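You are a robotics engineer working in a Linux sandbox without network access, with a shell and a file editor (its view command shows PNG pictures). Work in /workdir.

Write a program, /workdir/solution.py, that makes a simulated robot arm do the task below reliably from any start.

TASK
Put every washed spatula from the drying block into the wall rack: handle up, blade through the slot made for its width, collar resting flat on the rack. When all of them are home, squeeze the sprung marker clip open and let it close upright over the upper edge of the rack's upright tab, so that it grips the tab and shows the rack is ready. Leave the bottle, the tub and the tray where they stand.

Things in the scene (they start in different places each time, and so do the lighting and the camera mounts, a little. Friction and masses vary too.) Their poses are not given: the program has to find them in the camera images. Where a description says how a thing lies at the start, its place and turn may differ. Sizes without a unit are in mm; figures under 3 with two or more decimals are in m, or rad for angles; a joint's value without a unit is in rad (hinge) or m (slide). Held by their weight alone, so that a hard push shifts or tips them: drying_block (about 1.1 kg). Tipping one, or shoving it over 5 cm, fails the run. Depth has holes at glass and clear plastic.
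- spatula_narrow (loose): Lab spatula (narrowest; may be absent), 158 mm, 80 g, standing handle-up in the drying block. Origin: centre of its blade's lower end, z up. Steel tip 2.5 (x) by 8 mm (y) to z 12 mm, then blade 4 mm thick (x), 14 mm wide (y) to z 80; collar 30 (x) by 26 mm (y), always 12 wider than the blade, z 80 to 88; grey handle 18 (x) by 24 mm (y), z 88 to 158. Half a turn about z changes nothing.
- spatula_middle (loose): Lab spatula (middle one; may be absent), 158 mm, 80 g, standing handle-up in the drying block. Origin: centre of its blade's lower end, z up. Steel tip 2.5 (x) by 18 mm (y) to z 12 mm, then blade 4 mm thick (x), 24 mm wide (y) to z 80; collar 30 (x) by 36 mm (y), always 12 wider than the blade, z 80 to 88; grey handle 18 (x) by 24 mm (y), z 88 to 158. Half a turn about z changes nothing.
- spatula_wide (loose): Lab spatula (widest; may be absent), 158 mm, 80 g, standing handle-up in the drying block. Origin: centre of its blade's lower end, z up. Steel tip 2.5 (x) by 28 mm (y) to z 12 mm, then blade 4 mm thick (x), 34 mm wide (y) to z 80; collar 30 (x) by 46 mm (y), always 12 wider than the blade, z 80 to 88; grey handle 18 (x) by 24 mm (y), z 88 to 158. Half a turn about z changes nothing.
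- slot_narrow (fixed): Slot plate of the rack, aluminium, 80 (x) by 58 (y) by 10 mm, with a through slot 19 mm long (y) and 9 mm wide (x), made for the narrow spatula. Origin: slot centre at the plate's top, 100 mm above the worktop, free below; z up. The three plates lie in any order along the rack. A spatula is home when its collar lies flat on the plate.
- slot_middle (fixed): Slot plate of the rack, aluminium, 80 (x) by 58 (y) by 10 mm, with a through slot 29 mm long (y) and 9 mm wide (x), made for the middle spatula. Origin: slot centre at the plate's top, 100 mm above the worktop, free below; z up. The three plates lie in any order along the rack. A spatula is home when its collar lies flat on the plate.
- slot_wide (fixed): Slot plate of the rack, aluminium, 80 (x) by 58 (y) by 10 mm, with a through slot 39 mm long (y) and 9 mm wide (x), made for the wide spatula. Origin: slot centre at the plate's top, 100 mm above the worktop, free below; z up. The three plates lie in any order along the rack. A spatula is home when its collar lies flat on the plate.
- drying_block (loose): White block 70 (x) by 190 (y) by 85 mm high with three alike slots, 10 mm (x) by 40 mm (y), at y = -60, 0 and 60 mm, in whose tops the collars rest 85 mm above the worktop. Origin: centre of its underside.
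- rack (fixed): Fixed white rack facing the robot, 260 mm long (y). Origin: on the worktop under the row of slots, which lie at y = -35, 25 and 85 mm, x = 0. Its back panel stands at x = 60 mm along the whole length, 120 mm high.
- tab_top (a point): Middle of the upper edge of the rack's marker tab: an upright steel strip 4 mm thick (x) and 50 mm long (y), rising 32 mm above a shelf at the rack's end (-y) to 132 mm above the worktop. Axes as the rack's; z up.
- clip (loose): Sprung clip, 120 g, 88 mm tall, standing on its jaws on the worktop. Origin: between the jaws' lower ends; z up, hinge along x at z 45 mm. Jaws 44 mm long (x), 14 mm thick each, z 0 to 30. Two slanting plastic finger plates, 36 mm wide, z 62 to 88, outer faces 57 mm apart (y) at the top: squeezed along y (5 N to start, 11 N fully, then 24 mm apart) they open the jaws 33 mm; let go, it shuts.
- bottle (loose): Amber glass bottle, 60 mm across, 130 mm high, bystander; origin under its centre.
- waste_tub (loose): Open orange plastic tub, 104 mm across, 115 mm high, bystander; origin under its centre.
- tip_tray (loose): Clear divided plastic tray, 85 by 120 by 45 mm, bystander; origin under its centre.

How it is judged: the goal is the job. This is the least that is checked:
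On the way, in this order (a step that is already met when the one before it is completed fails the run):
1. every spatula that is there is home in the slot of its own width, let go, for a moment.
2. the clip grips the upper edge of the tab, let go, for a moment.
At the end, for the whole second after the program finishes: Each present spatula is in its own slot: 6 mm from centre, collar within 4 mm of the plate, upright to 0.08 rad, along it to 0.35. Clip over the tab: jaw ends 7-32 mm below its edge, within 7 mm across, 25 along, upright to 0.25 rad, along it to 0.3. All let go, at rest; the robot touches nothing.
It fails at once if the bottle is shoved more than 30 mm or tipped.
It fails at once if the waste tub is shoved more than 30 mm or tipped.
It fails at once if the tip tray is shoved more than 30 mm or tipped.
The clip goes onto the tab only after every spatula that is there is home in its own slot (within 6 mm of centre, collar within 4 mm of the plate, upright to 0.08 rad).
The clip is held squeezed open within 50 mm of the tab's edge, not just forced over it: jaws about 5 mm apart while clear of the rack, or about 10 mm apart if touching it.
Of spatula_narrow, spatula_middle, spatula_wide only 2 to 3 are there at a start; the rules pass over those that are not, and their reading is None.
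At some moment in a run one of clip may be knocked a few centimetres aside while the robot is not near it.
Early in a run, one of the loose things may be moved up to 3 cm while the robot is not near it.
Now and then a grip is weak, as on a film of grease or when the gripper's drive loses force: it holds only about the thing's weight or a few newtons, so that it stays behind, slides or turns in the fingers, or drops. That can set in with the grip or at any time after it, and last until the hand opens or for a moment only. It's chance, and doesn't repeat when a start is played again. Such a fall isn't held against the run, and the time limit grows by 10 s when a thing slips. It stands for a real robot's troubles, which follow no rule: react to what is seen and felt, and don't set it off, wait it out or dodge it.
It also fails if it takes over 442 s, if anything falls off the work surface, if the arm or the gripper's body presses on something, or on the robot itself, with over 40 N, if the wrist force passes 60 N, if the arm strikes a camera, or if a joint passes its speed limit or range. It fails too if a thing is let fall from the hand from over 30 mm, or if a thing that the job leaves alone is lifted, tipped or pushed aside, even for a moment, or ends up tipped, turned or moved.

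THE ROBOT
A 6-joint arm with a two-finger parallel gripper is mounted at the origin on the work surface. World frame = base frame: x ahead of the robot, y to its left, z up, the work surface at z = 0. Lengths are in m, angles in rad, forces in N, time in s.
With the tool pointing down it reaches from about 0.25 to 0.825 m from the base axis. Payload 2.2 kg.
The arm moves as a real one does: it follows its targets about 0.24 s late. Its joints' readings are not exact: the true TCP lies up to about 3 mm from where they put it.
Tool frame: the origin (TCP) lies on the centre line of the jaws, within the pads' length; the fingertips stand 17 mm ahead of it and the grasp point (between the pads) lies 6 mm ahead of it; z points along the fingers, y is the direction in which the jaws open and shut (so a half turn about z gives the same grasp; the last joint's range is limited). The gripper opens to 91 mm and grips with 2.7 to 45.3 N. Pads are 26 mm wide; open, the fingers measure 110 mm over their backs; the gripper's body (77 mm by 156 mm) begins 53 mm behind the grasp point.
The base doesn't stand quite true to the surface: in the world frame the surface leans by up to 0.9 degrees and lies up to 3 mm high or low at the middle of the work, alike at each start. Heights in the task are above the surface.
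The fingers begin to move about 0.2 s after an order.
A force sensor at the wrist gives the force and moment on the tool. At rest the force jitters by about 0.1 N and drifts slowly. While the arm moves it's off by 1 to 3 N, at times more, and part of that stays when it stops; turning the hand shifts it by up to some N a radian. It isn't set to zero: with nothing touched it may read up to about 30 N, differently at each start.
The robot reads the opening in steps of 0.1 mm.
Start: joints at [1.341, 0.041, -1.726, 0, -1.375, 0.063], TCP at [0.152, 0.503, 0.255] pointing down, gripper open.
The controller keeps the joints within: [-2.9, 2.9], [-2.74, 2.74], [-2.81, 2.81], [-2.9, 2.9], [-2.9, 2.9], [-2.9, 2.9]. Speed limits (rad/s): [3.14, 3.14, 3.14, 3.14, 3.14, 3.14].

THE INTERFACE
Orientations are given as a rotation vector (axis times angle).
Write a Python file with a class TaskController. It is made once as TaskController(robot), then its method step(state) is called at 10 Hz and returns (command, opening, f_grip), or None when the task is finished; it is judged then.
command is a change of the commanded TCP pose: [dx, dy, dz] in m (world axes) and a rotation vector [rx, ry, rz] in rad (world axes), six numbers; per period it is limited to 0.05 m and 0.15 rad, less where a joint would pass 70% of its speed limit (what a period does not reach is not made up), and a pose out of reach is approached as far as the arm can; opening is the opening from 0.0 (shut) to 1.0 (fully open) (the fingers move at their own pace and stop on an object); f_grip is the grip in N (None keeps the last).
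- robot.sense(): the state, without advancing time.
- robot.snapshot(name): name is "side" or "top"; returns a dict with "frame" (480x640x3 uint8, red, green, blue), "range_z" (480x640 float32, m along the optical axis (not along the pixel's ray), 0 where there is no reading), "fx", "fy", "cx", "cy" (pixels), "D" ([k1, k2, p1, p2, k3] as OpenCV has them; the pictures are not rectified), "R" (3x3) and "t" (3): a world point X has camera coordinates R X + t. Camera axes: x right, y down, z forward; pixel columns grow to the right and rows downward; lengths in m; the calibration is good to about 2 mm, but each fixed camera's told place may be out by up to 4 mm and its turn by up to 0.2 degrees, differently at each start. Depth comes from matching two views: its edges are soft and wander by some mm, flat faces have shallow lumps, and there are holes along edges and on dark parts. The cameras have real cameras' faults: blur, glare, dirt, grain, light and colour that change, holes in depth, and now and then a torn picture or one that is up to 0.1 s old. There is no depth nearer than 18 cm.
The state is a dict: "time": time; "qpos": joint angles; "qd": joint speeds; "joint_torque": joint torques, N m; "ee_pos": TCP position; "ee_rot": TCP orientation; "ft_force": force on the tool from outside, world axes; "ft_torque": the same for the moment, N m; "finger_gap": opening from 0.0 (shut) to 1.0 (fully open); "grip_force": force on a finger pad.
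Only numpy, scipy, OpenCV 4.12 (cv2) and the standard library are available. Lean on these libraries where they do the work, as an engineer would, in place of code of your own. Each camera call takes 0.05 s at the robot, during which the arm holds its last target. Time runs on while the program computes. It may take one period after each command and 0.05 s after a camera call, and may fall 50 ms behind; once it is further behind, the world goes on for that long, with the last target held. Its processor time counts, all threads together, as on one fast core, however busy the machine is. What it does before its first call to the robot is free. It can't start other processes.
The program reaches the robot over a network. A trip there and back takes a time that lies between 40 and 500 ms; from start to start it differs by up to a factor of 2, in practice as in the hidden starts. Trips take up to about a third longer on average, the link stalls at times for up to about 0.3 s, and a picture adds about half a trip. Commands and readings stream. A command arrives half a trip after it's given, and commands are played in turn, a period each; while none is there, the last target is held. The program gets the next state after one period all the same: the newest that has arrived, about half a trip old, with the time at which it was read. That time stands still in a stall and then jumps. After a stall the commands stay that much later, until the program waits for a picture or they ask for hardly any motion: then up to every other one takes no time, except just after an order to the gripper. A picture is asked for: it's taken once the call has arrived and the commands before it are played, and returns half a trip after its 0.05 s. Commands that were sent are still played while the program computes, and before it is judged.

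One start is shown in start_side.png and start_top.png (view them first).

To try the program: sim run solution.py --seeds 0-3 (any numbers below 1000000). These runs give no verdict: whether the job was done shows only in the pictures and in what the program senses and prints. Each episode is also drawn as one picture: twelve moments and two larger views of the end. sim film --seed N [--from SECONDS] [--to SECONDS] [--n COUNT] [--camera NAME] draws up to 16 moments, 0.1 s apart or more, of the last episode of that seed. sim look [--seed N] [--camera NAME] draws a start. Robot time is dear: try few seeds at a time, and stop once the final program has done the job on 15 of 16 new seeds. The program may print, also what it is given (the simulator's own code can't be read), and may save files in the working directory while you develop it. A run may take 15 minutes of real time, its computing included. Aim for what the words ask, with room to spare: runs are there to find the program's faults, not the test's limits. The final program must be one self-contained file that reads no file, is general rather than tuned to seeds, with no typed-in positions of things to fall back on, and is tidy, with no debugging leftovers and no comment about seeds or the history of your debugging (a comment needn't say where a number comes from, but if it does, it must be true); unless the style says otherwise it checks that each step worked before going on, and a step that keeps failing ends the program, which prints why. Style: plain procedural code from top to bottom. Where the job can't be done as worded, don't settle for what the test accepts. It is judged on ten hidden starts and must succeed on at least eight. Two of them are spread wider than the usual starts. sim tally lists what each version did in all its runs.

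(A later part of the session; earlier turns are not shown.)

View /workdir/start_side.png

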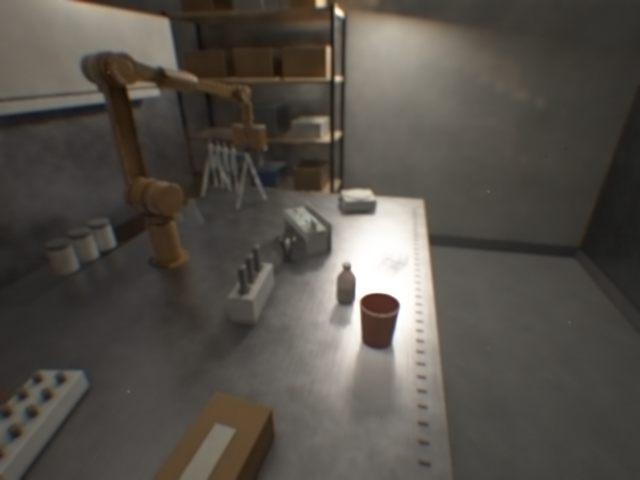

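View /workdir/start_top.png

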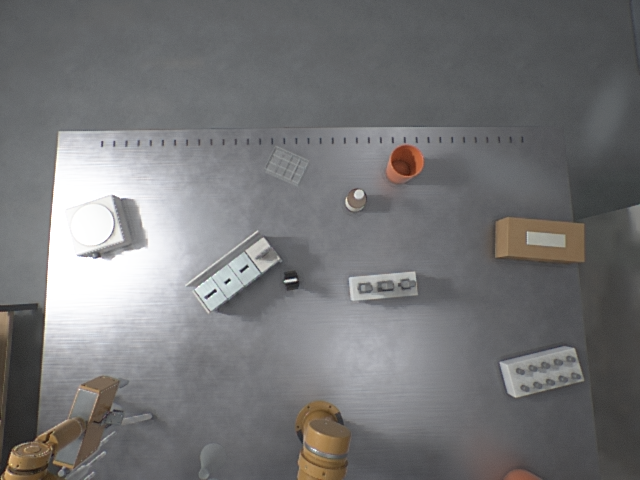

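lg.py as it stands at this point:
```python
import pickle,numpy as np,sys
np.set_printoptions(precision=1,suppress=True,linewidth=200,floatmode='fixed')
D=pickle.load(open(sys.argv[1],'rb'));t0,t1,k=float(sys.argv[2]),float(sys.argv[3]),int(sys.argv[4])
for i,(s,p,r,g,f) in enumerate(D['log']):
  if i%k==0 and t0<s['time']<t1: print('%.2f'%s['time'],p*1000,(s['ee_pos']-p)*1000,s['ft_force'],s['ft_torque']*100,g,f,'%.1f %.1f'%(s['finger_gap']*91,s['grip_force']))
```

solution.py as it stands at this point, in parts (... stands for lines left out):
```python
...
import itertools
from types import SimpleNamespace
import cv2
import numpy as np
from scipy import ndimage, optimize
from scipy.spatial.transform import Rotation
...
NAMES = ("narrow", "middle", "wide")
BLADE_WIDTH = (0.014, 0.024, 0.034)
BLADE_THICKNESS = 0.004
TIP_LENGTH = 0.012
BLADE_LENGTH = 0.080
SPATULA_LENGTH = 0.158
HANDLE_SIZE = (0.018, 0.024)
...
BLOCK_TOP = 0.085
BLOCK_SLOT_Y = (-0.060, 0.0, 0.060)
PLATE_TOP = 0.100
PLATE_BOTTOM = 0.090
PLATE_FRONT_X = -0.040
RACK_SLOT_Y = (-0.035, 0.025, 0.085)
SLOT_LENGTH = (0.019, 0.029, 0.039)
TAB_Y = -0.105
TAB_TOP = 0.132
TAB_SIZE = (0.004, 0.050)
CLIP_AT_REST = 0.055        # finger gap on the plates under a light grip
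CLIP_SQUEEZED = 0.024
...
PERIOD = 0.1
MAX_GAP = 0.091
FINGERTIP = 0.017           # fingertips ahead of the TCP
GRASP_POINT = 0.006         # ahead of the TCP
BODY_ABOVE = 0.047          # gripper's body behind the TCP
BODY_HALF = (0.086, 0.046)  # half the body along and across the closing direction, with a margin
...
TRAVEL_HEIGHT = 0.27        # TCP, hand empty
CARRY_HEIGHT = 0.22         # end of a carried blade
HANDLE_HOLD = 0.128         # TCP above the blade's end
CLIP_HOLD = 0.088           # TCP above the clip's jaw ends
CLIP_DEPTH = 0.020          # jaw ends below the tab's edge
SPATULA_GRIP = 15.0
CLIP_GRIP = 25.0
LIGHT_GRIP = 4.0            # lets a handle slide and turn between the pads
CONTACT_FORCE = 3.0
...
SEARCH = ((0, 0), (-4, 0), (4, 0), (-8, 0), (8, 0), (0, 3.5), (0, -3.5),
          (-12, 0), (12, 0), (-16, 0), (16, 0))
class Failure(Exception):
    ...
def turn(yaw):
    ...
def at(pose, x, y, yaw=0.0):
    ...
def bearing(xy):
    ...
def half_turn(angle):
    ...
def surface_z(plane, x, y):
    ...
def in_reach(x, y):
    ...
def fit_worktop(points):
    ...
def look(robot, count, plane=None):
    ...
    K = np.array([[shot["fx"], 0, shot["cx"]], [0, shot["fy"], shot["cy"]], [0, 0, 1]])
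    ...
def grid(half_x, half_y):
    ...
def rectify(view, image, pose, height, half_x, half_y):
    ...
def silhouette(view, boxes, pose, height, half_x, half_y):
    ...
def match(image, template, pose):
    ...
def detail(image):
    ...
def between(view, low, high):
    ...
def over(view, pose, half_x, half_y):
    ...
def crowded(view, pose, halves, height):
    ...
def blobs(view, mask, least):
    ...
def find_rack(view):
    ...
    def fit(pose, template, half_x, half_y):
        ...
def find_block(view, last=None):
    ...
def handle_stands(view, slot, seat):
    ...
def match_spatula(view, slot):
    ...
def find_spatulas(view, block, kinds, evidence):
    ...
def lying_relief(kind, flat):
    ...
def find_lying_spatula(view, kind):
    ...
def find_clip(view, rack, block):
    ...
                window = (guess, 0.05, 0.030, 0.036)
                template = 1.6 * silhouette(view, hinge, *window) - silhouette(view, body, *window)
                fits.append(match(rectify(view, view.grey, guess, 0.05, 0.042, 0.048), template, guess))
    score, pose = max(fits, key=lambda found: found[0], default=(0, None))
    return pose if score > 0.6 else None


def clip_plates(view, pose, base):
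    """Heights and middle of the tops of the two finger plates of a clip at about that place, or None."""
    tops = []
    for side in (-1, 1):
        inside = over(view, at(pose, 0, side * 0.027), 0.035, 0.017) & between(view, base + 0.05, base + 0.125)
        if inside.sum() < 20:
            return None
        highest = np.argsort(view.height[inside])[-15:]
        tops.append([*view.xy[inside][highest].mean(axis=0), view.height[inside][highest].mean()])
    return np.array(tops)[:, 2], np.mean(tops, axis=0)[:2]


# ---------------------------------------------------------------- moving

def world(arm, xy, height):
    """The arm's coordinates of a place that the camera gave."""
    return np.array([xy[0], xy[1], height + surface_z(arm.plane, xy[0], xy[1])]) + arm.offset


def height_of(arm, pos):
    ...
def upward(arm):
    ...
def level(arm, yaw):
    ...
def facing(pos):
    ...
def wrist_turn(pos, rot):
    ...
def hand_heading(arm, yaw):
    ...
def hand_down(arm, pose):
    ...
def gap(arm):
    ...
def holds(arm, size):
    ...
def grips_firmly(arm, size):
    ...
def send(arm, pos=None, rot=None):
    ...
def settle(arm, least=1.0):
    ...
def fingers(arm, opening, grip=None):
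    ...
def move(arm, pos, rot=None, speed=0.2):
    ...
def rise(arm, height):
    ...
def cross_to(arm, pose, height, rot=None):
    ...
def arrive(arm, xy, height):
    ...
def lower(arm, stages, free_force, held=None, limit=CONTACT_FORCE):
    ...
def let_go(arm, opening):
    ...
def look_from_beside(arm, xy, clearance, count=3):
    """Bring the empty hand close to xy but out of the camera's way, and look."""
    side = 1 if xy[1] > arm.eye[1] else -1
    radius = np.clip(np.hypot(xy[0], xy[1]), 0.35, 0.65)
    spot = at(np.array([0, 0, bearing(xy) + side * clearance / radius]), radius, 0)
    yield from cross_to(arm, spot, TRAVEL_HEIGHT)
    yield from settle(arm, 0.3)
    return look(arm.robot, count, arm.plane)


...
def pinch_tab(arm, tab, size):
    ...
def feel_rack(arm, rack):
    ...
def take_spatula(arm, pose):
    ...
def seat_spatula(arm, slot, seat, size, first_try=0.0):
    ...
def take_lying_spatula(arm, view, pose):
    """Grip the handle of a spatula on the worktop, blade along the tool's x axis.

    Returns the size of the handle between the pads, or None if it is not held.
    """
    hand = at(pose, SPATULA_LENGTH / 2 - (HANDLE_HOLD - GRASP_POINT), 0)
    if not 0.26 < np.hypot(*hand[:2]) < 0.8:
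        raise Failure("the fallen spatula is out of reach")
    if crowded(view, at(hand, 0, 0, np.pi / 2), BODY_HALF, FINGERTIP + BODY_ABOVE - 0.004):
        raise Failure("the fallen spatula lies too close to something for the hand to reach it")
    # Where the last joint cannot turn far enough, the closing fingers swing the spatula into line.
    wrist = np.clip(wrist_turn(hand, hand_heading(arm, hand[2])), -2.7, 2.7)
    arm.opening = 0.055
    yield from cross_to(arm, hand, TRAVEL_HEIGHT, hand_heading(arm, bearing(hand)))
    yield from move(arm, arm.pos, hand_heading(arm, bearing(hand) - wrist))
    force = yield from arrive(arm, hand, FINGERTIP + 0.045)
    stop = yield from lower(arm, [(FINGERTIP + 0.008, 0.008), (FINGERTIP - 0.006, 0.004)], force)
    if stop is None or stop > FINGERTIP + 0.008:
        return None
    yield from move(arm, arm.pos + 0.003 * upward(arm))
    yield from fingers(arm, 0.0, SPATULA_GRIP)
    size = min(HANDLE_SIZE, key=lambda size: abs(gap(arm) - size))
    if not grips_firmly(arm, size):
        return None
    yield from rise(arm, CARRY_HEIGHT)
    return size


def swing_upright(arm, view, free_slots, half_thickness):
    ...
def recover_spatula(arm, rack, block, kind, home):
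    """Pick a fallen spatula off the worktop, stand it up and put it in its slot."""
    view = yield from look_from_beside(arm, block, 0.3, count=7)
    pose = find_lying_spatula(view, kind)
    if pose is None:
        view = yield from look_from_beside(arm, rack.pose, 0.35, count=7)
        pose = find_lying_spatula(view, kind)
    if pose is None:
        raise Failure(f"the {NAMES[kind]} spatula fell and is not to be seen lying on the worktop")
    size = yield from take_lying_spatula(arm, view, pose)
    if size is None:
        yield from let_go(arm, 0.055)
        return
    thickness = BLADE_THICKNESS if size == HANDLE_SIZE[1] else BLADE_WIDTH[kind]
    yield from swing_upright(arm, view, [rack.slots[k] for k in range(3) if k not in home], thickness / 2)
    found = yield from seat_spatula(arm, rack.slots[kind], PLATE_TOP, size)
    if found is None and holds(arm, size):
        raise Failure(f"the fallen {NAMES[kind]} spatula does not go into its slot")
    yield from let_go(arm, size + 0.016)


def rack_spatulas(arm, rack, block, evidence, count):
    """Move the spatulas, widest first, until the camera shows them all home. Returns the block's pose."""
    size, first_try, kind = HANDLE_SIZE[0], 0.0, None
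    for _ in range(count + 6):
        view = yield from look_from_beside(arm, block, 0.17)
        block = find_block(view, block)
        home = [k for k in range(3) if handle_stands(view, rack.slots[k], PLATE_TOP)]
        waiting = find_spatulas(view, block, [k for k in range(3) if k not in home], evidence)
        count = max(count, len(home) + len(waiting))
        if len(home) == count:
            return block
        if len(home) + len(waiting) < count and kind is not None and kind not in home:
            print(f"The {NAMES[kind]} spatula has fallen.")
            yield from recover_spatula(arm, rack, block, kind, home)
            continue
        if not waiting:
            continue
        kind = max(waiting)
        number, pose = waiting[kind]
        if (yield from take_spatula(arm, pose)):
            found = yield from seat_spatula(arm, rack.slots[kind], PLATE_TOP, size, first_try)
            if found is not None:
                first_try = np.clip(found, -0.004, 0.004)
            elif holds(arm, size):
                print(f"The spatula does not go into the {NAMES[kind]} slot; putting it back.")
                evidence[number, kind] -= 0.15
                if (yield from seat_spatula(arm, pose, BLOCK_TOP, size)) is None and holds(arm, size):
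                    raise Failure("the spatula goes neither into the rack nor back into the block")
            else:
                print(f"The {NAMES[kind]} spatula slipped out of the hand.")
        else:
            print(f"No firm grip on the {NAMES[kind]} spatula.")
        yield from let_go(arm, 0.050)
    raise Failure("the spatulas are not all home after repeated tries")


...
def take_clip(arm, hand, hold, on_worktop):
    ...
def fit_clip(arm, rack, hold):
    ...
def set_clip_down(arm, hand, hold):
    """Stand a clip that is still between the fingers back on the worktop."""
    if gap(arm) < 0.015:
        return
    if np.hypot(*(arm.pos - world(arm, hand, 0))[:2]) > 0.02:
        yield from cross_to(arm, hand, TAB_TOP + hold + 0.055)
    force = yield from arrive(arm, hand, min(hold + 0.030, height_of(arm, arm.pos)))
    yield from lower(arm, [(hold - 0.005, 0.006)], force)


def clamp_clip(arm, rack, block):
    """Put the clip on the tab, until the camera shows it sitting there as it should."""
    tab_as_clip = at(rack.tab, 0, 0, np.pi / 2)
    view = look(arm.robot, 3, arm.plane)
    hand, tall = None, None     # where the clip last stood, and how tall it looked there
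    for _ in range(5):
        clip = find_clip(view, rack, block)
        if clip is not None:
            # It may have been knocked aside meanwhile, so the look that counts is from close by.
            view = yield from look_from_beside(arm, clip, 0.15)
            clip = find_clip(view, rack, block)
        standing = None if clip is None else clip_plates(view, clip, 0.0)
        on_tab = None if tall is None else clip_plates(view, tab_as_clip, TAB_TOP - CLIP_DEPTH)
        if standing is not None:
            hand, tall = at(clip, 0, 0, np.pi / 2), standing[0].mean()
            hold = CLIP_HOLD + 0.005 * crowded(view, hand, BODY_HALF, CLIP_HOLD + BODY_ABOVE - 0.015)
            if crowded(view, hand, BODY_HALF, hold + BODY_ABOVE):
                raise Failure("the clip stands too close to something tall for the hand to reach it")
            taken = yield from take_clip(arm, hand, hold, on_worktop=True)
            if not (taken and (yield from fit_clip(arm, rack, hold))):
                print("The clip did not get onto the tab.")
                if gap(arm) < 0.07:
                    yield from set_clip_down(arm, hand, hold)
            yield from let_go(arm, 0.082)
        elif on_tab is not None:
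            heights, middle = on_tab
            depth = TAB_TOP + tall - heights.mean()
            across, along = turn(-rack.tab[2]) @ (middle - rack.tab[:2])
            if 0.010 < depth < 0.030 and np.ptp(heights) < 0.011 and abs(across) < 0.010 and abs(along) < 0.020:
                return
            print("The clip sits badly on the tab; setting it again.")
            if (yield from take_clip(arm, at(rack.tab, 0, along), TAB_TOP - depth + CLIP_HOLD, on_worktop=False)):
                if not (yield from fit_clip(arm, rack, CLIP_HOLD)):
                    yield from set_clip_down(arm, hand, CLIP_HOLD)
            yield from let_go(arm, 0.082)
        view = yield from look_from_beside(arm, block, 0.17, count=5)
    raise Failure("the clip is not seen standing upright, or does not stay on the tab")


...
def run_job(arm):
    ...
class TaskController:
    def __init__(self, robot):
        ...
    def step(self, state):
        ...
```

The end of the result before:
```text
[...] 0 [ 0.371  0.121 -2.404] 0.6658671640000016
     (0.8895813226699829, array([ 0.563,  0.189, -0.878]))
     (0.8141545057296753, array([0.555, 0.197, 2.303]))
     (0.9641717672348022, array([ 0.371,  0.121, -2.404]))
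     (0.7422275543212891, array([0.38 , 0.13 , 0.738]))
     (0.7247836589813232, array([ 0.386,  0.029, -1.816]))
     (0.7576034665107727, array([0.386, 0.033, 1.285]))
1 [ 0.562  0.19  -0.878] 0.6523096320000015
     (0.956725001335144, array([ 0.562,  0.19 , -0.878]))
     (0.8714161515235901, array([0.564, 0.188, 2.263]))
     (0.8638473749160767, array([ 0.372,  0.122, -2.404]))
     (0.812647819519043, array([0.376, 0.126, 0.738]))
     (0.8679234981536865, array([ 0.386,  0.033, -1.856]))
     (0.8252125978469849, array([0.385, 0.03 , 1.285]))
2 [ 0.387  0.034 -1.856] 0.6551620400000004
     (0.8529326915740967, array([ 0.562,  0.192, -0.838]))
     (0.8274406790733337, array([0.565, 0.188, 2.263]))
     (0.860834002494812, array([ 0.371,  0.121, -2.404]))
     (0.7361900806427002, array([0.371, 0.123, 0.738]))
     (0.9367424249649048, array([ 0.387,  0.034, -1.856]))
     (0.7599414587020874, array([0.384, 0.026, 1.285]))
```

```bash
cd /workdir; python3 - <<'E'
s=open('solution.py').read()
a=s.index('def clip_plates');b=s.index('# ---------------------------------------------------------------- moving')
s=s[:a]+'''def clip_top(view, pose, base):
    """Height and xy of the top of a clip with its jaw ends near pose and that height; or None."""
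    plates = []
    for side in (-1, 1):
        inside = over(view, at(pose, 0, side * 0.027), 0.035, 0.017) & between(view, base + 0.05, base + 0.125)
        if inside.sum() < 20:
            return None
        highest = np.argsort(view.height[inside])[-15:]
        plates.append([*view.xy[inside][highest].mean(axis=0), view.height[inside][highest].mean()])
    return SimpleNamespace(xy=np.mean(plates, axis=0)[:2], height=np.max(plates, axis=0)[2])


'''+s[b:]
s=s.replace('clip_plates','clip_top').replace("standing[0].mean()","standing.height").replace('''            heights, middle = on_tab
            depth = TAB_TOP + tall - heights.mean()
''','''            depth = TAB_TOP + tall - on_tab.height
''').replace("(middle - rack.tab[:2])","(on_tab.xy - rack.tab[:2])").replace(" and np.ptp(heights) < 0.011","").replace("abs(across) < 0.010","abs(across) < 0.009")
open('solution.py','w').write(s)
E
cat > trace.py <<'E'

_lower=lower
def lower(arm,stages,force,held=None,limit=CONTACT_FORCE):
    r=yield from _lower(arm,stages,force,held,limit)
    if r is not None or held: print('  t %.1f lower stop %s gap %.1f'%(arm.state['time'],r and round(r*1000,1),gap(arm)*1000),arm.state['ft_force']-force)
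    return r
E
cat > inj.py <<'E'

_seat=seat_spatula
def seat_spatula(arm,slot,seat,size,first_try=None):
    if first_try is None or not SPOTS: return (yield from _seat(arm,slot,seat,size,first_try or 0.0))
    x,y,yaw,d=SPOTS.pop(0);p=np.array([x,y,yaw])
    yield from cross_to(arm,p,.35)
    force=yield from arrive(arm,p,HANDLE_HOLD+.012)
    yield from lower(arm,[(HANDLE_HOLD-.01,.005)],force)
    arm.grip=3
    yield from move(arm,arm.pos+.025*level(arm,yaw+d)-[0,0,.003])
    yield from fingers(arm,.08);yield from rise(arm,TRAVEL_HEIGHT)
    return None
E
(cat solution.py trace.py inj.py; echo "SPOTS=[(.56,.1,0.3,0),(.34,-.05,0.0,-1.57)]"; cat dev_tail.py) > dev2.py; sim run dev2.py --seeds 4
```

```text
seed 4: ran (304.39 s, 2.67 s of it while the program computed)
  peaks (forces smoothed over 0.04 s; joint_speed as a share of its limit): {'wrist_N': 26.42, 'joint_speed': 0.29}
  printed:
    /workdir/logs/26018100525.pkl
      t 36.4 lower stop 149.5 gap 0.4 [-6.6361 -2.6715 13.6757]
      t 63.8 lower stop 128.9 gap 17.8 [-2.7374 -0.1616 14.2681]
    The wide spatula slipped out of the hand.
    The wide spatula has fallen.
      t 101.6 lower stop 17.0 gap 55.0 [-3.7971 -0.8274 14.3415]
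      t 145.9 lower stop 146.9 gap 23.8 [ 1.0893  0.7608 10.8711]
      t 175.9 lower stop 128.9 gap 18.0 [-3.082   0.5919 18.2086]
    The middle spatula slipped out of the hand.
    The middle spatula has fallen.
      t 208.4 lower stop 17.1 gap 55.0 [-3.0486  2.2635 26.0412]
      t 248.2 lower stop 157.4 gap 23.8 [-0.296   1.1353 14.9024]
      t 252.7 lower stop None gap 23.9 [1.5334 1.5008 8.7914]
      t 291.9 lower stop None gap 24.1 [0.6445 0.4039 0.3736]
    Done: the spatulas are home and the clip is on the tab.
seed 4 drawn, picture: /workdir/pics/film_26_4.png
1 run
```

```bash
cd /workdir; python3 lg.py logs/26018100525.pkl 113 128 5;  python3 lg.py logs/26018100525.pkl 244 256 3; python3 lg.py logs/26018100525.pkl 205 209 2; sim film --seed 4 --from 112 --to 128 --n 8 --camera side
```

View /workdir/pics/film_26_4.png

```text
113.37 [309.7 315.1  51.9] [0.2 0.3 0.8] [-7.6  0.2 -3.0] [ 2.2 23.6 -7.9] 0.0 4.0 23.9 4.0
113.83 [309.7 315.1  51.9] [0.1 0.3 0.8] [-7.8  0.3 -3.0] [ 2.3 22.8 -7.9] 0.0 4.0 23.9 4.0
114.38 [309.7 315.1  51.9] [-0.1  0.5  0.8] [-7.8  0.2 -3.1] [ 2.3 23.8 -8.3] 0.0 4.0 23.9 4.0
114.87 [319.4 321.1  51.8] [-9.7 -5.4  0.9] [-7.8  0.2 -3.0] [ 1.0 24.0 -8.4] 0.0 4.0 23.9 4.0
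115.38 [329.0 327.1  51.7] [-16.6  -9.2  -1.3] [-7.9  0.4 -2.7] [ 3.0 22.9 -9.0] 0.0 4.0 23.9 4.0
115.88 [338.6 333.1  51.6] [-13.5  -7.8   0.8] [-8.2  0.0 -2.9] [ 2.4 24.1 -7.5] 0.0 4.0 23.9 4.0
116.38 [348.3 339.1  51.5] [-13.6  -8.1   1.0] [-7.5  0.1 -3.2] [ 1.9 23.4 -8.9] 0.0 4.0 23.9 4.0
116.88 [356.0 343.9  51.4] [-11.8  -7.0   0.9] [-8.0  0.5 -3.2] [ 1.4 23.4 -7.8] 0.0 4.0 23.9 4.0
117.38 [351.6 341.2  64.4] [  2.0   1.6 -12.1] [-7.8  0.0 -2.8] [ 1.9 23.8 -8.0] 0.0 4.0 23.9 4.0
117.82 [348.9 339.5  77.9] [  5.4   3.3 -21.4] [-8.1 -0.0 -3.1] [ 1.4 23.4 -8.1] 0.0 4.0 23.9 4.0
118.38 [347.9 338.9  91.8] [  3.6   2.0 -18.2] [-8.0 -0.2 -3.2] [-0.5 26.6 -8.7] 0.0 4.0 23.9 4.0
118.88 [348.7 339.3 105.7] [ -1.1  -0.7 -20.2] [-7.6  0.2 -3.3] [-0.9 26.6 -9.5] 0.0 4.0 23.9 4.0
119.36 [351.1 340.9 119.2] [ -3.9  -2.5 -20.6] [-7.8  0.0 -4.2] [-3.7 28.3 -9.4] 0.0 4.0 23.9 4.0
119.86 [355.2 343.4 132.2] [ -5.8  -2.6 -18.8] [-7.4 -0.1 -3.9] [-2.9 28.5 -8.1] 0.0 4.0 23.9 4.0
120.38 [360.9 346.9 144.3] [ -8.0  -3.9 -16.9] [-8.0  0.4 -3.4] [-2.1 31.5 -9.0] 0.0 4.0 23.9 4.0
120.88 [368.0 351.4 155.3] [ -9.6  -5.6 -15.1] [-7.8  0.3 -3.7] [-3.1 31.1 -7.6] 0.0 4.0 23.9 4.0
121.37 [376.5 356.6 165.0] [-11.6  -6.7 -12.4] [-7.5  0.1 -3.2] [-1.5 33.4 -7.8] 0.0 4.0 23.9 4.0
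121.88 [386.0 362.6 173.1] [-13.4  -8.0 -11.5] [-7.7  0.4 -3.5] [-3.5 31.5 -7.4] 0.0 4.0 23.9 4.0
122.32 [396.4 369.1 179.4] [-15.9  -9.5 -10.0] [-8.3 -0.2 -3.3] [-3.6 33.2 -8.2] 0.0 4.0 23.9 4.0
122.88 [407.6 376.0 183.9] [-15.5  -9.5  -6.2] [-8.4 -0.2 -3.0] [-5.5 33.8 -8.6] 0.0 4.0 23.9 4.0
123.33 [419.2 383.2 186.4] [-17.4 -10.7  -3.9] [-7.9 -0.1 -3.0] [-5.4 33.7 -9.0] 0.0 4.0 23.9 4.0
123.86 [428.6 389.1 187.0] [-14.9  -9.1  -0.7] [-8.1  0.3 -3.0] [-5.6 33.5 -8.8] 0.0 4.0 23.9 4.0
124.38 [428.6 389.1 187.0] [-2.6 -1.4  0.8] [-8.1 -0.1 -2.8] [-5.6 35.4 -7.3] 0.0 4.0 23.9 4.0
124.88 [428.6 389.1 187.0] [0.1 0.2 0.8] [-8.2 -0.2 -3.2] [-6.2 35.7 -8.3] 0.0 4.0 23.9 4.0
125.38 [428.6 389.1 187.0] [0.2 0.3 0.8] [-8.2 -0.2 -3.1] [-6.0 37.5 -7.5] 0.0 15.0 23.8 15.0
125.82 [428.6 389.1 187.0] [0.2 0.3 0.8] [-8.3 -0.2 -3.0] [-7.2 36.6 -7.0] 0.0 15.0 23.8 15.0
126.38 [428.6 389.1 187.0] [0.2 0.3 0.8] [-8.2 -0.2 -3.0] [-7.0 37.2 -7.7] 0.0 15.0 23.8 15.0
126.88 [421.8 384.9 189.0] [ 7.0  4.5 -1.2] [-8.3 -0.2 -3.0] [-7.4 37.0 -7.6] 0.0 15.0 23.8 15.0
127.33 [422.2 385.3 248.1] [  5.5   2.9 -58.9] [-8.1  0.5 -3.0] [ 3.3 20.6 -8.6] 0.0 15.0 23.8 15.0
127.86 [422.7 385.8 326.9] [  -1.7   -2.4 -112.5] [-7.9 -0.3 -3.5] [ 3.7 20.5 -8.4] 0.0 15.0 23.8 15.0
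244.03 [527.2 308.8 193.9] [0.2 0.6 8.0] [-7.1  0.9 -3.1] [15.5  2.2 -7.6] 0.0 15.0 23.8 15.0
244.32 [527.2 308.8 190.9] [0.3 0.6 8.1] [-7.0  0.9 -2.8] [20.4 -5.3 -6.8] 0.0 15.0 23.8 15.0
244.61 [527.1 308.8 187.9] [0.3 0.6 8.2] [-6.4  1.4 -2.8] [ 26.1 -15.0  -6.8] 0.0 15.0 23.8 15.0
244.93 [527.1 308.7 181.9] [ 0.3  0.7 11.1] [-6.2  1.7 -2.9] [ 33.3 -26.4  -6.9] 0.0 15.0 23.8 15.0
245.22 [527.1 308.7 175.9] [ 0.4  0.7 14.1] [-5.6  1.6 -2.7] [ 41.5 -37.7  -6.7] 0.0 15.0 23.8 15.0
245.53 [527.0 308.6 169.9] [ 0.2  0.6 15.0] [-5.7  1.7 -2.1] [ 39.1 -36.0  -6.2] 0.0 15.0 23.8 15.0
245.80 [527.0 308.6 163.9] [ 0.2  0.7 15.5] [-5.2  1.9 -2.5] [ 45.0 -43.0  -7.8] 0.0 15.0 23.8 15.0
246.12 [527.0 308.5 157.9] [ 0.2  0.7 15.2] [-5.3  2.4 -2.4] [ 47.3 -46.7  -6.1] 0.0 15.0 23.8 15.0
246.43 [526.9 308.5 151.9] [ 0.2  0.7 15.1] [-5.0  2.3 -2.2] [ 47.5 -49.8  -6.5] 0.0 15.0 23.8 15.0
246.72 [526.9 308.5 149.1] [ 0.1  0.9 11.9] [-4.8  2.3 -2.2] [ 52.1 -56.0  -7.4] 0.0 15.0 23.8 15.0
246.99 [526.9 308.5 147.9] [0.1 0.9 7.7] [-4.5  2.7 -1.8] [ 57.2 -63.4  -5.9] 0.0 15.0 23.8 15.0
247.31 [526.9 308.5 153.4] [ 0.4  0.8 -0.1] [-7.4  1.8  5.8] [25.4 21.6 -7.7] 0.0 15.0 23.8 15.0
247.62 [526.9 308.5 153.4] [ 0.6  1.0 -0.2] [-8.9  1.0 11.9] [ 1.6 66.6 -7.8] 0.0 15.0 23.8 15.0
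247.88 [526.9 308.5 153.4] [ 0.6  1.0 -0.2] [-9.1  1.1 11.9] [ 1.9 66.6 -7.6] 0.0 15.0 23.8 15.0
248.22 [526.9 308.5 153.4] [ 0.6  0.9 -0.2] [-8.1  1.6 11.6] [13.2 46.4 -8.0] 0.0 4.0 23.8 15.0
248.46 [526.9 308.5 153.4] [ 0.6  0.9 -0.2] [-8.2  1.5 11.6] [13.7 46.6 -8.3] 0.0 4.0 23.8 15.0
248.81 [526.9 308.5 153.4] [ 0.5  0.9 -0.4] [-6.5  1.8  3.0] [23.0 -0.0 -7.9] 0.0 4.0 23.9 4.0
249.11 [526.9 308.5 153.4] [ 0.5  0.9 -0.5] [-6.6  1.6  2.9] [24.1 -0.2 -8.4] 0.0 4.0 23.9 4.0
249.42 [526.9 308.5 153.4] [ 0.5  0.9 -0.5] [-6.5  1.6  2.9] [22.7 -1.0 -7.3] 0.0 4.0 23.9 4.0
249.71 [526.9 308.5 153.4] [ 0.5  0.9 -0.5] [-6.6  1.7  2.9] [23.8 -1.2 -7.2] 0.0 4.0 23.9 4.0
249.99 [526.9 308.5 152.2] [0.5 0.9 0.7] [-6.5  1.6  2.9] [23.6 -0.9 -8.3] 0.0 4.0 23.9 4.0
250.32 [526.9 308.5 150.4] [0.5 0.9 2.5] [-6.6  1.7  2.9] [24.2 -0.2 -8.7] 0.0 4.0 23.9 4.0
250.61 [526.9 308.5 148.6] [0.5 0.9 4.3] [-6.6  1.5  2.9] [23.4 -0.8 -8.3] 0.0 4.0 23.9 4.0
250.91 [526.9 308.5 146.9] [0.5 0.9 6.0] [-6.5  1.6  2.9] [23.6 -1.6 -7.4] 0.0 4.0 23.9 4.0
251.22 [526.9 308.5 145.1] [0.5 0.9 7.4] [-6.6  1.9  5.9] [27.3 -0.5 -8.5] 0.0 4.0 23.9 4.0
251.47 [526.9 308.4 143.9] [0.5 0.9 6.9] [-6.1  2.0  5.4] [26.4 -1.3 -8.5] 0.0 4.0 23.9 4.0
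251.79 [526.9 308.4 143.9] [0.5 0.9 4.9] [-6.4  2.0  5.5] [29.0 -2.0 -6.7] 0.0 4.0 23.9 4.0
252.07 [526.9 308.4 143.9] [0.5 0.9 3.3] [-6.3  1.9  5.3] [27.5 -2.9 -7.6] 0.0 4.0 23.9 4.0
252.37 [526.9 308.4 143.9] [0.4 0.8 2.8] [-6.4  2.0  5.5] [26.8 -2.7 -7.3] 0.0 4.0 23.9 4.0
252.67 [526.9 308.4 143.9] [0.4 0.8 2.8] [-6.2  2.0  5.5] [27.5 -2.4 -7.3] 0.0 15.0 23.9 4.0
253.01 [526.9 308.4 143.9] [0.4 0.8 2.8] [-6.3  1.9  5.5] [27.5 -2.1 -5.2] 0.0 15.0 23.9 4.0
253.31 [526.9 308.4 143.9] [0.4 0.8 2.8] [-6.2  2.0  5.4] [25.7 -3.6 -6.2] 0.0 15.0 23.8 15.0
253.57 [526.9 308.4 143.9] [0.4 0.8 2.8] [-6.2  2.0  5.4] [26.5 -3.4 -6.2] 0.0 15.0 23.8 15.0
253.92 [526.9 308.4 143.9] [0.4 0.8 2.8] [-6.2  2.0  5.5] [25.8 -2.8 -6.5] 0.0 15.0 23.8 15.0
254.22 [526.9 308.4 143.9] [0.4 0.8 2.8] [-6.2  1.9  5.4] [26.6 -3.1 -5.9] 0.04 15.0 23.8 15.0
254.52 [526.9 308.4 143.9] [0.4 0.8 2.8] [-6.3  1.9  5.3] [25.5 -2.9 -8.2] 0.04 15.0 23.8 15.0
254.78 [526.9 308.4 143.9] [0.4 0.8 2.8] [-6.3  2.0  5.4] [26.6 -3.0 -6.6] 0.04 15.0 23.8 15.0
255.12 [526.9 308.4 143.9] [-1.1 -0.6 -0.8] [-7.9  0.5 -2.5] [ 4.0 21.0 -9.6] 0.04 15.0 39.9 0.0
255.39 [526.9 308.4 143.9] [-0.9 -0.5 -0.9] [-7.8  0.4 -2.2] [ 3.6 22.0 -8.3] 0.04 15.0 40.0 0.0
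255.72 [526.9 308.5 146.4] [-0.9 -0.5 -3.3] [-7.9  0.4 -2.3] [ 4.0 22.4 -7.9] 0.04 15.0 40.0 0.0
255.97 [527.1 308.7 179.6] [ -1.1  -0.8 -36.5] [-7.8  0.5 -2.4] [ 4.1 22.1 -8.4] 0.04 15.0 40.0 0.0
205.12 [ 337.9 -191.2   22.5] [0.1 0.3 3.6] [-7.8  0.7 -2.4] [ 3.1 22.2 -8.2] 0.055 3 55.0 0.0
205.32 [ 337.9 -191.2   21.7] [0.1 0.3 3.6] [-7.9  0.9 -2.3] [ 3.9 20.5 -8.1] 0.055 3 55.0 0.0
205.52 [ 337.9 -191.2   20.9] [0.1 0.3 3.6] [-7.7  0.6 -2.1] [ 5.0 20.8 -7.9] 0.055 3 55.0 0.0
205.69 [ 337.9 -191.2   20.1] [0.1 0.3 3.7] [-7.9  0.7 -2.4] [ 4.2 22.0 -7.6] 0.055 3 55.0 0.0
205.92 [ 337.9 -191.2   19.3] [0.1 0.3 3.6] [-7.8  0.5 -2.2] [ 4.5 21.3 -7.8] 0.055 3 55.0 0.0
206.08 [ 337.8 -191.2   18.5] [0.1 0.3 3.7] [-7.7  0.7 -2.3] [ 4.6 21.9 -6.0] 0.055 3 55.0 0.0
206.28 [ 337.8 -191.2   17.7] [0.1 0.3 3.8] [-7.9  0.7 -2.3] [ 4.6 22.0 -7.5] 0.055 3 55.0 0.0
206.53 [ 337.8 -191.2   16.9] [0.1 0.3 3.6] [-7.7  0.4 -2.4] [ 5.4 20.5 -8.3] 0.055 3 55.0 0.0
206.72 [ 337.8 -191.2   16.1] [0.1 0.4 3.6] [-7.8  0.6 -2.5] [ 4.5 21.7 -7.6] 0.055 3 55.0 0.0
206.92 [ 337.8 -191.2   15.3] [0.1 0.4 3.6] [-7.7  0.8 -2.2] [ 3.6 21.4 -7.5] 0.055 3 55.0 0.0
207.11 [ 337.8 -191.2   14.5] [0.1 0.4 3.6] [-7.7  0.5 -2.3] [ 5.0 21.5 -7.4] 0.055 3 55.0 0.0
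207.32 [ 337.8 -191.2   17.8] [ 0.1  0.3 -0.0] [-8.4  1.3  6.3] [40.9 50.2 -6.9] 0.055 3 55.0 4.2
207.47 [ 337.8 -191.2   17.8] [ 0.1  0.3 -0.1] [-9.0  1.9 13.4] [70.8 70.4 -5.6] 0.055 3 55.0 7.9
207.71 [ 337.8 -191.2   17.8] [ 0.2  0.3 -0.1] [-11.1   3.0  23.8] [123.7 121.0  -0.9] 0.055 3 55.0 13.1
207.86 [ 337.8 -191.2   17.8] [ 0.2  0.3 -0.1] [-11.0   2.9  23.8] [123.0 121.4  -0.6] 0.055 3 55.0 13.1
208.12 [ 337.8 -191.2   17.8] [ 0.2  0.3 -0.1] [-11.1   2.9  23.7] [123.7 120.2  -0.4] 0.055 3 55.0 13.1
208.27 [ 337.8 -191.2   17.8] [ 0.1  0.3 -0.1] [-11.1   2.9  23.8] [121.9 122.2  -0.6] 0.055 3 55.0 13.1
208.52 [ 337.9 -191.2   20.0] [ 0.1  0.3 -2.4] [-11.0   2.9  23.8] [122.8 121.1  -1.4] 0.055 3 55.0 13.1
208.70 [ 337.9 -191.2   20.8] [ 0.1  0.3 -3.1] [-11.0   2.9  23.8] [123.2 121.1  -0.7] 0.0 15.0 55.0 13.1
208.93 [ 337.9 -191.2   20.8] [ 0.1  0.3 -3.1] [-11.0   2.9  23.7] [123.6 121.4   0.0] 0.0 15.0 55.0 13.1
picture: /workdir/pics/part_1_4.png
```

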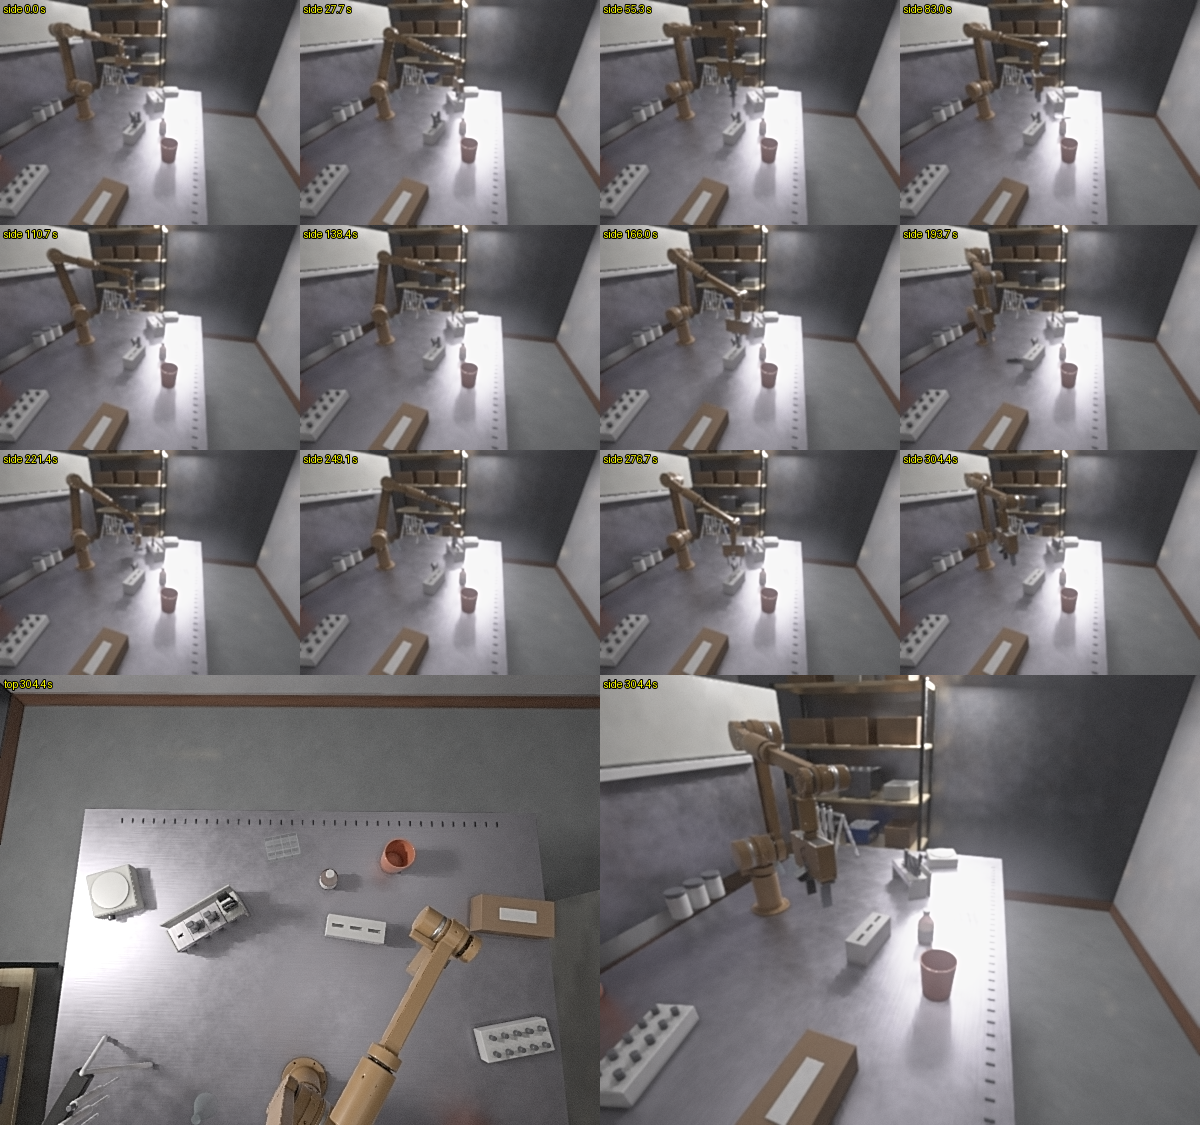

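```bash
cd /workdir; python3 - <<'E'
s=open('solution.py').read()
s=s.replace('''    stop = yield from lower(arm, [(FINGERTIP + 0.008, 0.008), (FINGERTIP - 0.006, 0.004)], force)
    if stop is None or stop > FINGERTIP + 0.008:
        return None
    yield from move(arm, arm.pos + 0.003 * upward(arm))
''','''    stop = yield from lower(arm, [(FINGERTIP + 0.008, 0.008), (FINGERTIP + 0.002, 0.003)], force)
    if stop is not None:
        if stop > FINGERTIP + 0.008:
            return None
        yield from move(arm, arm.pos + 0.003 * upward(arm))
''')
open('solution.py','w').write(s)
E
cat > inj2.py <<'E'

N=dict(take=0,fit=0,sp=0)
_take=take_spatula
def take_spatula(arm,pose):
    global HANDLE_HOLD
    N['take']+=1
    if N['take']==1: HANDLE_HOLD+=.028
    r=yield from _take(arm,pose)
    if N['take']==1: HANDLE_HOLD-=.028
    return r
_fs=find_spatulas
def find_spatulas(view,block,kinds,ev):
    r=_fs(view,block,kinds,ev)
    if 2 not in kinds and 1 in r and not N['sp']:
        N['sp']=1;n=r[1][0];ev[n,0]=ev[n,1]+.05;return {0:r[1]}
    return r
_fit=fit_clip
def fit_clip(arm,rack,hold):
    global CLIP_DEPTH
    N['fit']+=1
    if N['fit']==1:
        yield from cross_to(arm,rack.tab,.275);return False
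    if N['fit']==2: CLIP_DEPTH=.007
    r=yield from _fit(arm,rack,hold)
    CLIP_DEPTH=.02
    return r
_ct=clip_top
def clip_top(*a):
    r=_ct(*a);print('   top',a[2],r);return r
E
cat solution.py trace.py inj2.py dev_tail.py > dev2.py; sim run dev2.py --seeds 8
```

```text
seed 8: ran (359.41 s, 2.54 s of it while the program computed)
  peaks (forces smoothed over 0.04 s; joint_speed as a share of its limit): {'wrist_N': 32.18, 'joint_speed': 0.29}
  printed:
    /workdir/logs/26238892520.pkl
      t 39.1 lower stop 146.2 gap 0.4 [-6.3973 -2.383  14.1149]
      t 73.3 lower stop 176.6 gap 18.0 [ 2.4416  1.4322 11.1984]
      t 81.2 lower stop None gap 18.1 [-0.3459 -0.2247  9.3252]
      t 115.4 lower stop 216.5 gap 18.0 [-2.2838 -1.7828 15.423 ]
      t 122.4 lower stop 228.4 gap 17.8 [-2.6635 -0.3145 14.505 ]
      t 128.3 lower stop 228.5 gap 17.8 [-2.1638 -1.0987 12.7117]
      t 134.4 lower stop 228.4 gap 17.8 [-1.9336 -0.4718 14.3936]
      t 140.6 lower stop 228.5 gap 17.8 [-1.9505 -1.3091 14.6807]
      t 146.5 lower stop 228.5 gap 17.8 [-1.9638 -0.6992 14.1921]
      t 154.9 lower stop 216.6 gap 17.8 [-2.457  -0.2896 13.9062]
      t 160.4 lower stop 228.6 gap 17.8 [-1.6813  0.5426 14.0828]
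      t 166.6 lower stop 228.5 gap 17.8 [-1.9445 -1.0127 14.9627]
      t 172.7 lower stop 228.5 gap 17.8 [-2.4486 -0.9904 15.0209]
      t 179.0 lower stop 228.5 gap 17.8 [-1.7311 -0.7246 14.9351]
    The spatula does not go into the narrow slot; putting it back.
      t 199.0 lower stop 133.8 gap 18.0 [-3.7817  1.8253 17.154 ]
      t 237.3 lower stop 148.6 gap 18.0 [-2.8722 -1.6814 15.0134]
       top 0.0 namespace(xy=array([ 0.4733, -0.0093]), height=np.float64(0.08198174040978809))
    The clip did not get onto the tab.
      t 279.7 lower stop 93.1 gap 24.4 [-2.969  -0.1747 22.4353]
       top 0.0 namespace(xy=array([ 0.4723, -0.0104]), height=np.float64(0.08330070376899715))
       top 0.112 None
      t 316.3 lower stop None gap 24.4 [ 0.1889 -0.0597  0.0392]
       top 0.112 namespace(xy=array([0.5303, 0.1193]), height=np.float64(0.20879980127969072))
    The clip sits badly on the tab; setting it again.
      t 346.1 lower stop None gap 23.4 [-0.0294 -0.1081  0.0743]
       top 0.112 namespace(xy=array([0.5305, 0.1187]), height=np.float64(0.19447511376855495))
    Done: the spatulas are home and the clip is on the tab.
seed 8 drawn, picture: /workdir/pics/film_27_8.png
1 run
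```

```bash
cd /workdir; cat > kin.py <<'E'
import pickle,glob,numpy as np
Q=[];P=[]
for f in glob.glob('logs/26*.pkl'):
    for s,*_ in pickle.load(open(f,'rb'))['log'][::5]: Q.append(s['qpos']);P.append(s['ee_pos'])
Q=np.array(Q);P=np.array(P);print(Q.min(0).round(2),Q.max(0).round(2))
r=P[:,0]*np.cos(Q[:,0])+P[:,1]*np.sin(Q[:,0]);w=r+1j*P[:,2]
for s2 in(1,-1):
  for s3 in(1,-1):
    A=np.c_[np.ones(len(r)),np.exp(1j*s2*Q[:,1]),np.exp(1j*(s2*Q[:,1]+s3*Q[:,2]))]
    c=np.linalg.lstsq(A,w,rcond=None)[0];e=abs(A@c-w).max()
    if e<.01:
        print(s2,s3,c.round(3),abs(c).round(3),e);L=abs(c[1])+abs(c[2])
        for z in(.15,.23,.27,.30,.35): print(z,c[0].real+np.sqrt(L**2-(z-c[0].imag)**2))
E
python3 kin.py
```

```text
[-0.89 -0.47 -2.32 -0.01 -1.64 -2.11] [ 1.34  0.66 -1.21  0.   -0.86  2.75]
-1 1 [-0.002-0.032j  0.   +0.389j  0.   +0.518j] [0.032 0.389 0.518] 0.004013952476111836
0.15 0.886912819876176
0.23 0.866725344429717
0.27 0.8536517027138888
0.3 0.8424706337883904
0.35 0.8210711549283934
```

```bash
cd /workdir; python3 - <<'E'
s=open('solution.py').read()
s=s.replace("    spot = at(np.array([0, 0, bearing(xy) + side * clearance / radius]), radius, 0)\n","    direction = np.clip(bearing(xy) + side * clearance / radius, -1.3, 1.1)\n    spot = at(np.array([0, 0, direction]), radius, 0)\n")
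s=s.replace("look_from_beside(arm, rack.pose, 0.35, count=7)","look_from_beside(arm, rack.pose, 0.25, count=7)")
s=s.replace('''        raise Failure(f"the {NAMES[kind]} spatula fell and is not to be seen lying on the worktop")
''','''        print("It is not to be seen lying on the worktop.")
        return
''').replace('''print(f"The {NAMES[kind]} spatula has fallen.")''','''print(f"The {NAMES[kind]} spatula is neither home nor in the block.")''')
s=s.replace("[(hold - 0.005, 0.006)]","[(hold + 0.012, 0.008), (hold - 0.005, 0.004)]")
open('solution.py','w').write(s)
E
time sim run solution.py --seeds 100-107
```

```text
seed 100: ran (166.16 s, 1.07 s of it while the program computed)
  peaks (forces smoothed over 0.04 s; joint_speed as a share of its limit): {'wrist_N': 13.22, 'joint_speed': 0.29}
  printed:
    Done: the spatulas are home and the clip is on the tab.
seed 101: ran (166.41 s, 0.93 s of it while the program computed)
  peaks (forces smoothed over 0.04 s; joint_speed as a share of its limit): {'wrist_N': 17.3, 'joint_speed': 0.29}
  printed:
    Done: the spatulas are home and the clip is on the tab.
seed 102: ran (216.02 s, 0.95 s of it while the program computed)
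  peaks (forces smoothed over 0.04 s; joint_speed as a share of its limit): {'wrist_N': 15.57, 'joint_speed': 0.3}
  printed:
    Done: the spatulas are home and the clip is on the tab.
seed 103: ran (214.7 s, 1.04 s of it while the program computed)
  peaks (forces smoothed over 0.04 s; joint_speed as a share of its limit): {'wrist_N': 16.1, 'joint_speed': 0.29}
  printed:
    Done: the spatulas are home and the clip is on the tab.
seed 104: ran (211.68 s, 1.23 s of it while the program computed)
  peaks (forces smoothed over 0.04 s; joint_speed as a share of its limit): {'wrist_N': 12.98, 'joint_speed': 0.29}
  printed:
    Done: the spatulas are home and the clip is on the tab.
seed 105: ran (169.57 s, 1.16 s of it while the program computed)
  peaks (forces smoothed over 0.04 s; joint_speed as a share of its limit): {'wrist_N': 17.53, 'joint_speed': 0.3}
  printed:
    Done: the spatulas are home and the clip is on the tab.
seed 106: ran (211.98 s, 1.01 s of it while the program computed)
  peaks (forces smoothed over 0.04 s; joint_speed as a share of its limit): {'wrist_N': 17.0, 'joint_speed': 0.29}
  printed:
    Done: the spatulas are home and the clip is on the tab.
seed 107: ran (169.96 s, 0.95 s of it while the program computed)
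  peaks (forces smoothed over 0.04 s; joint_speed as a share of its limit): {'wrist_N': 12.6, 'joint_speed': 0.29}
  printed:
    Done: the spatulas are home and the clip is on the tab.
seed 100 drawn, picture: /workdir/pics/film_35_100.png
seed 101 drawn, picture: /workdir/pics/film_35_101.png
seed 102 drawn, picture: /workdir/pics/film_35_102.png
seed 103 drawn, picture: /workdir/pics/film_35_103.png
seed 104 drawn, picture: /workdir/pics/film_35_104.png
seed 105 drawn, picture: /workdir/pics/film_35_105.png
seed 106 drawn, picture: /workdir/pics/film_35_106.png
seed 107 drawn, picture: /workdir/pics/film_35_107.png
8 run

real	5m44.394s
user	0m0.033s
sys	0m0.000s
```

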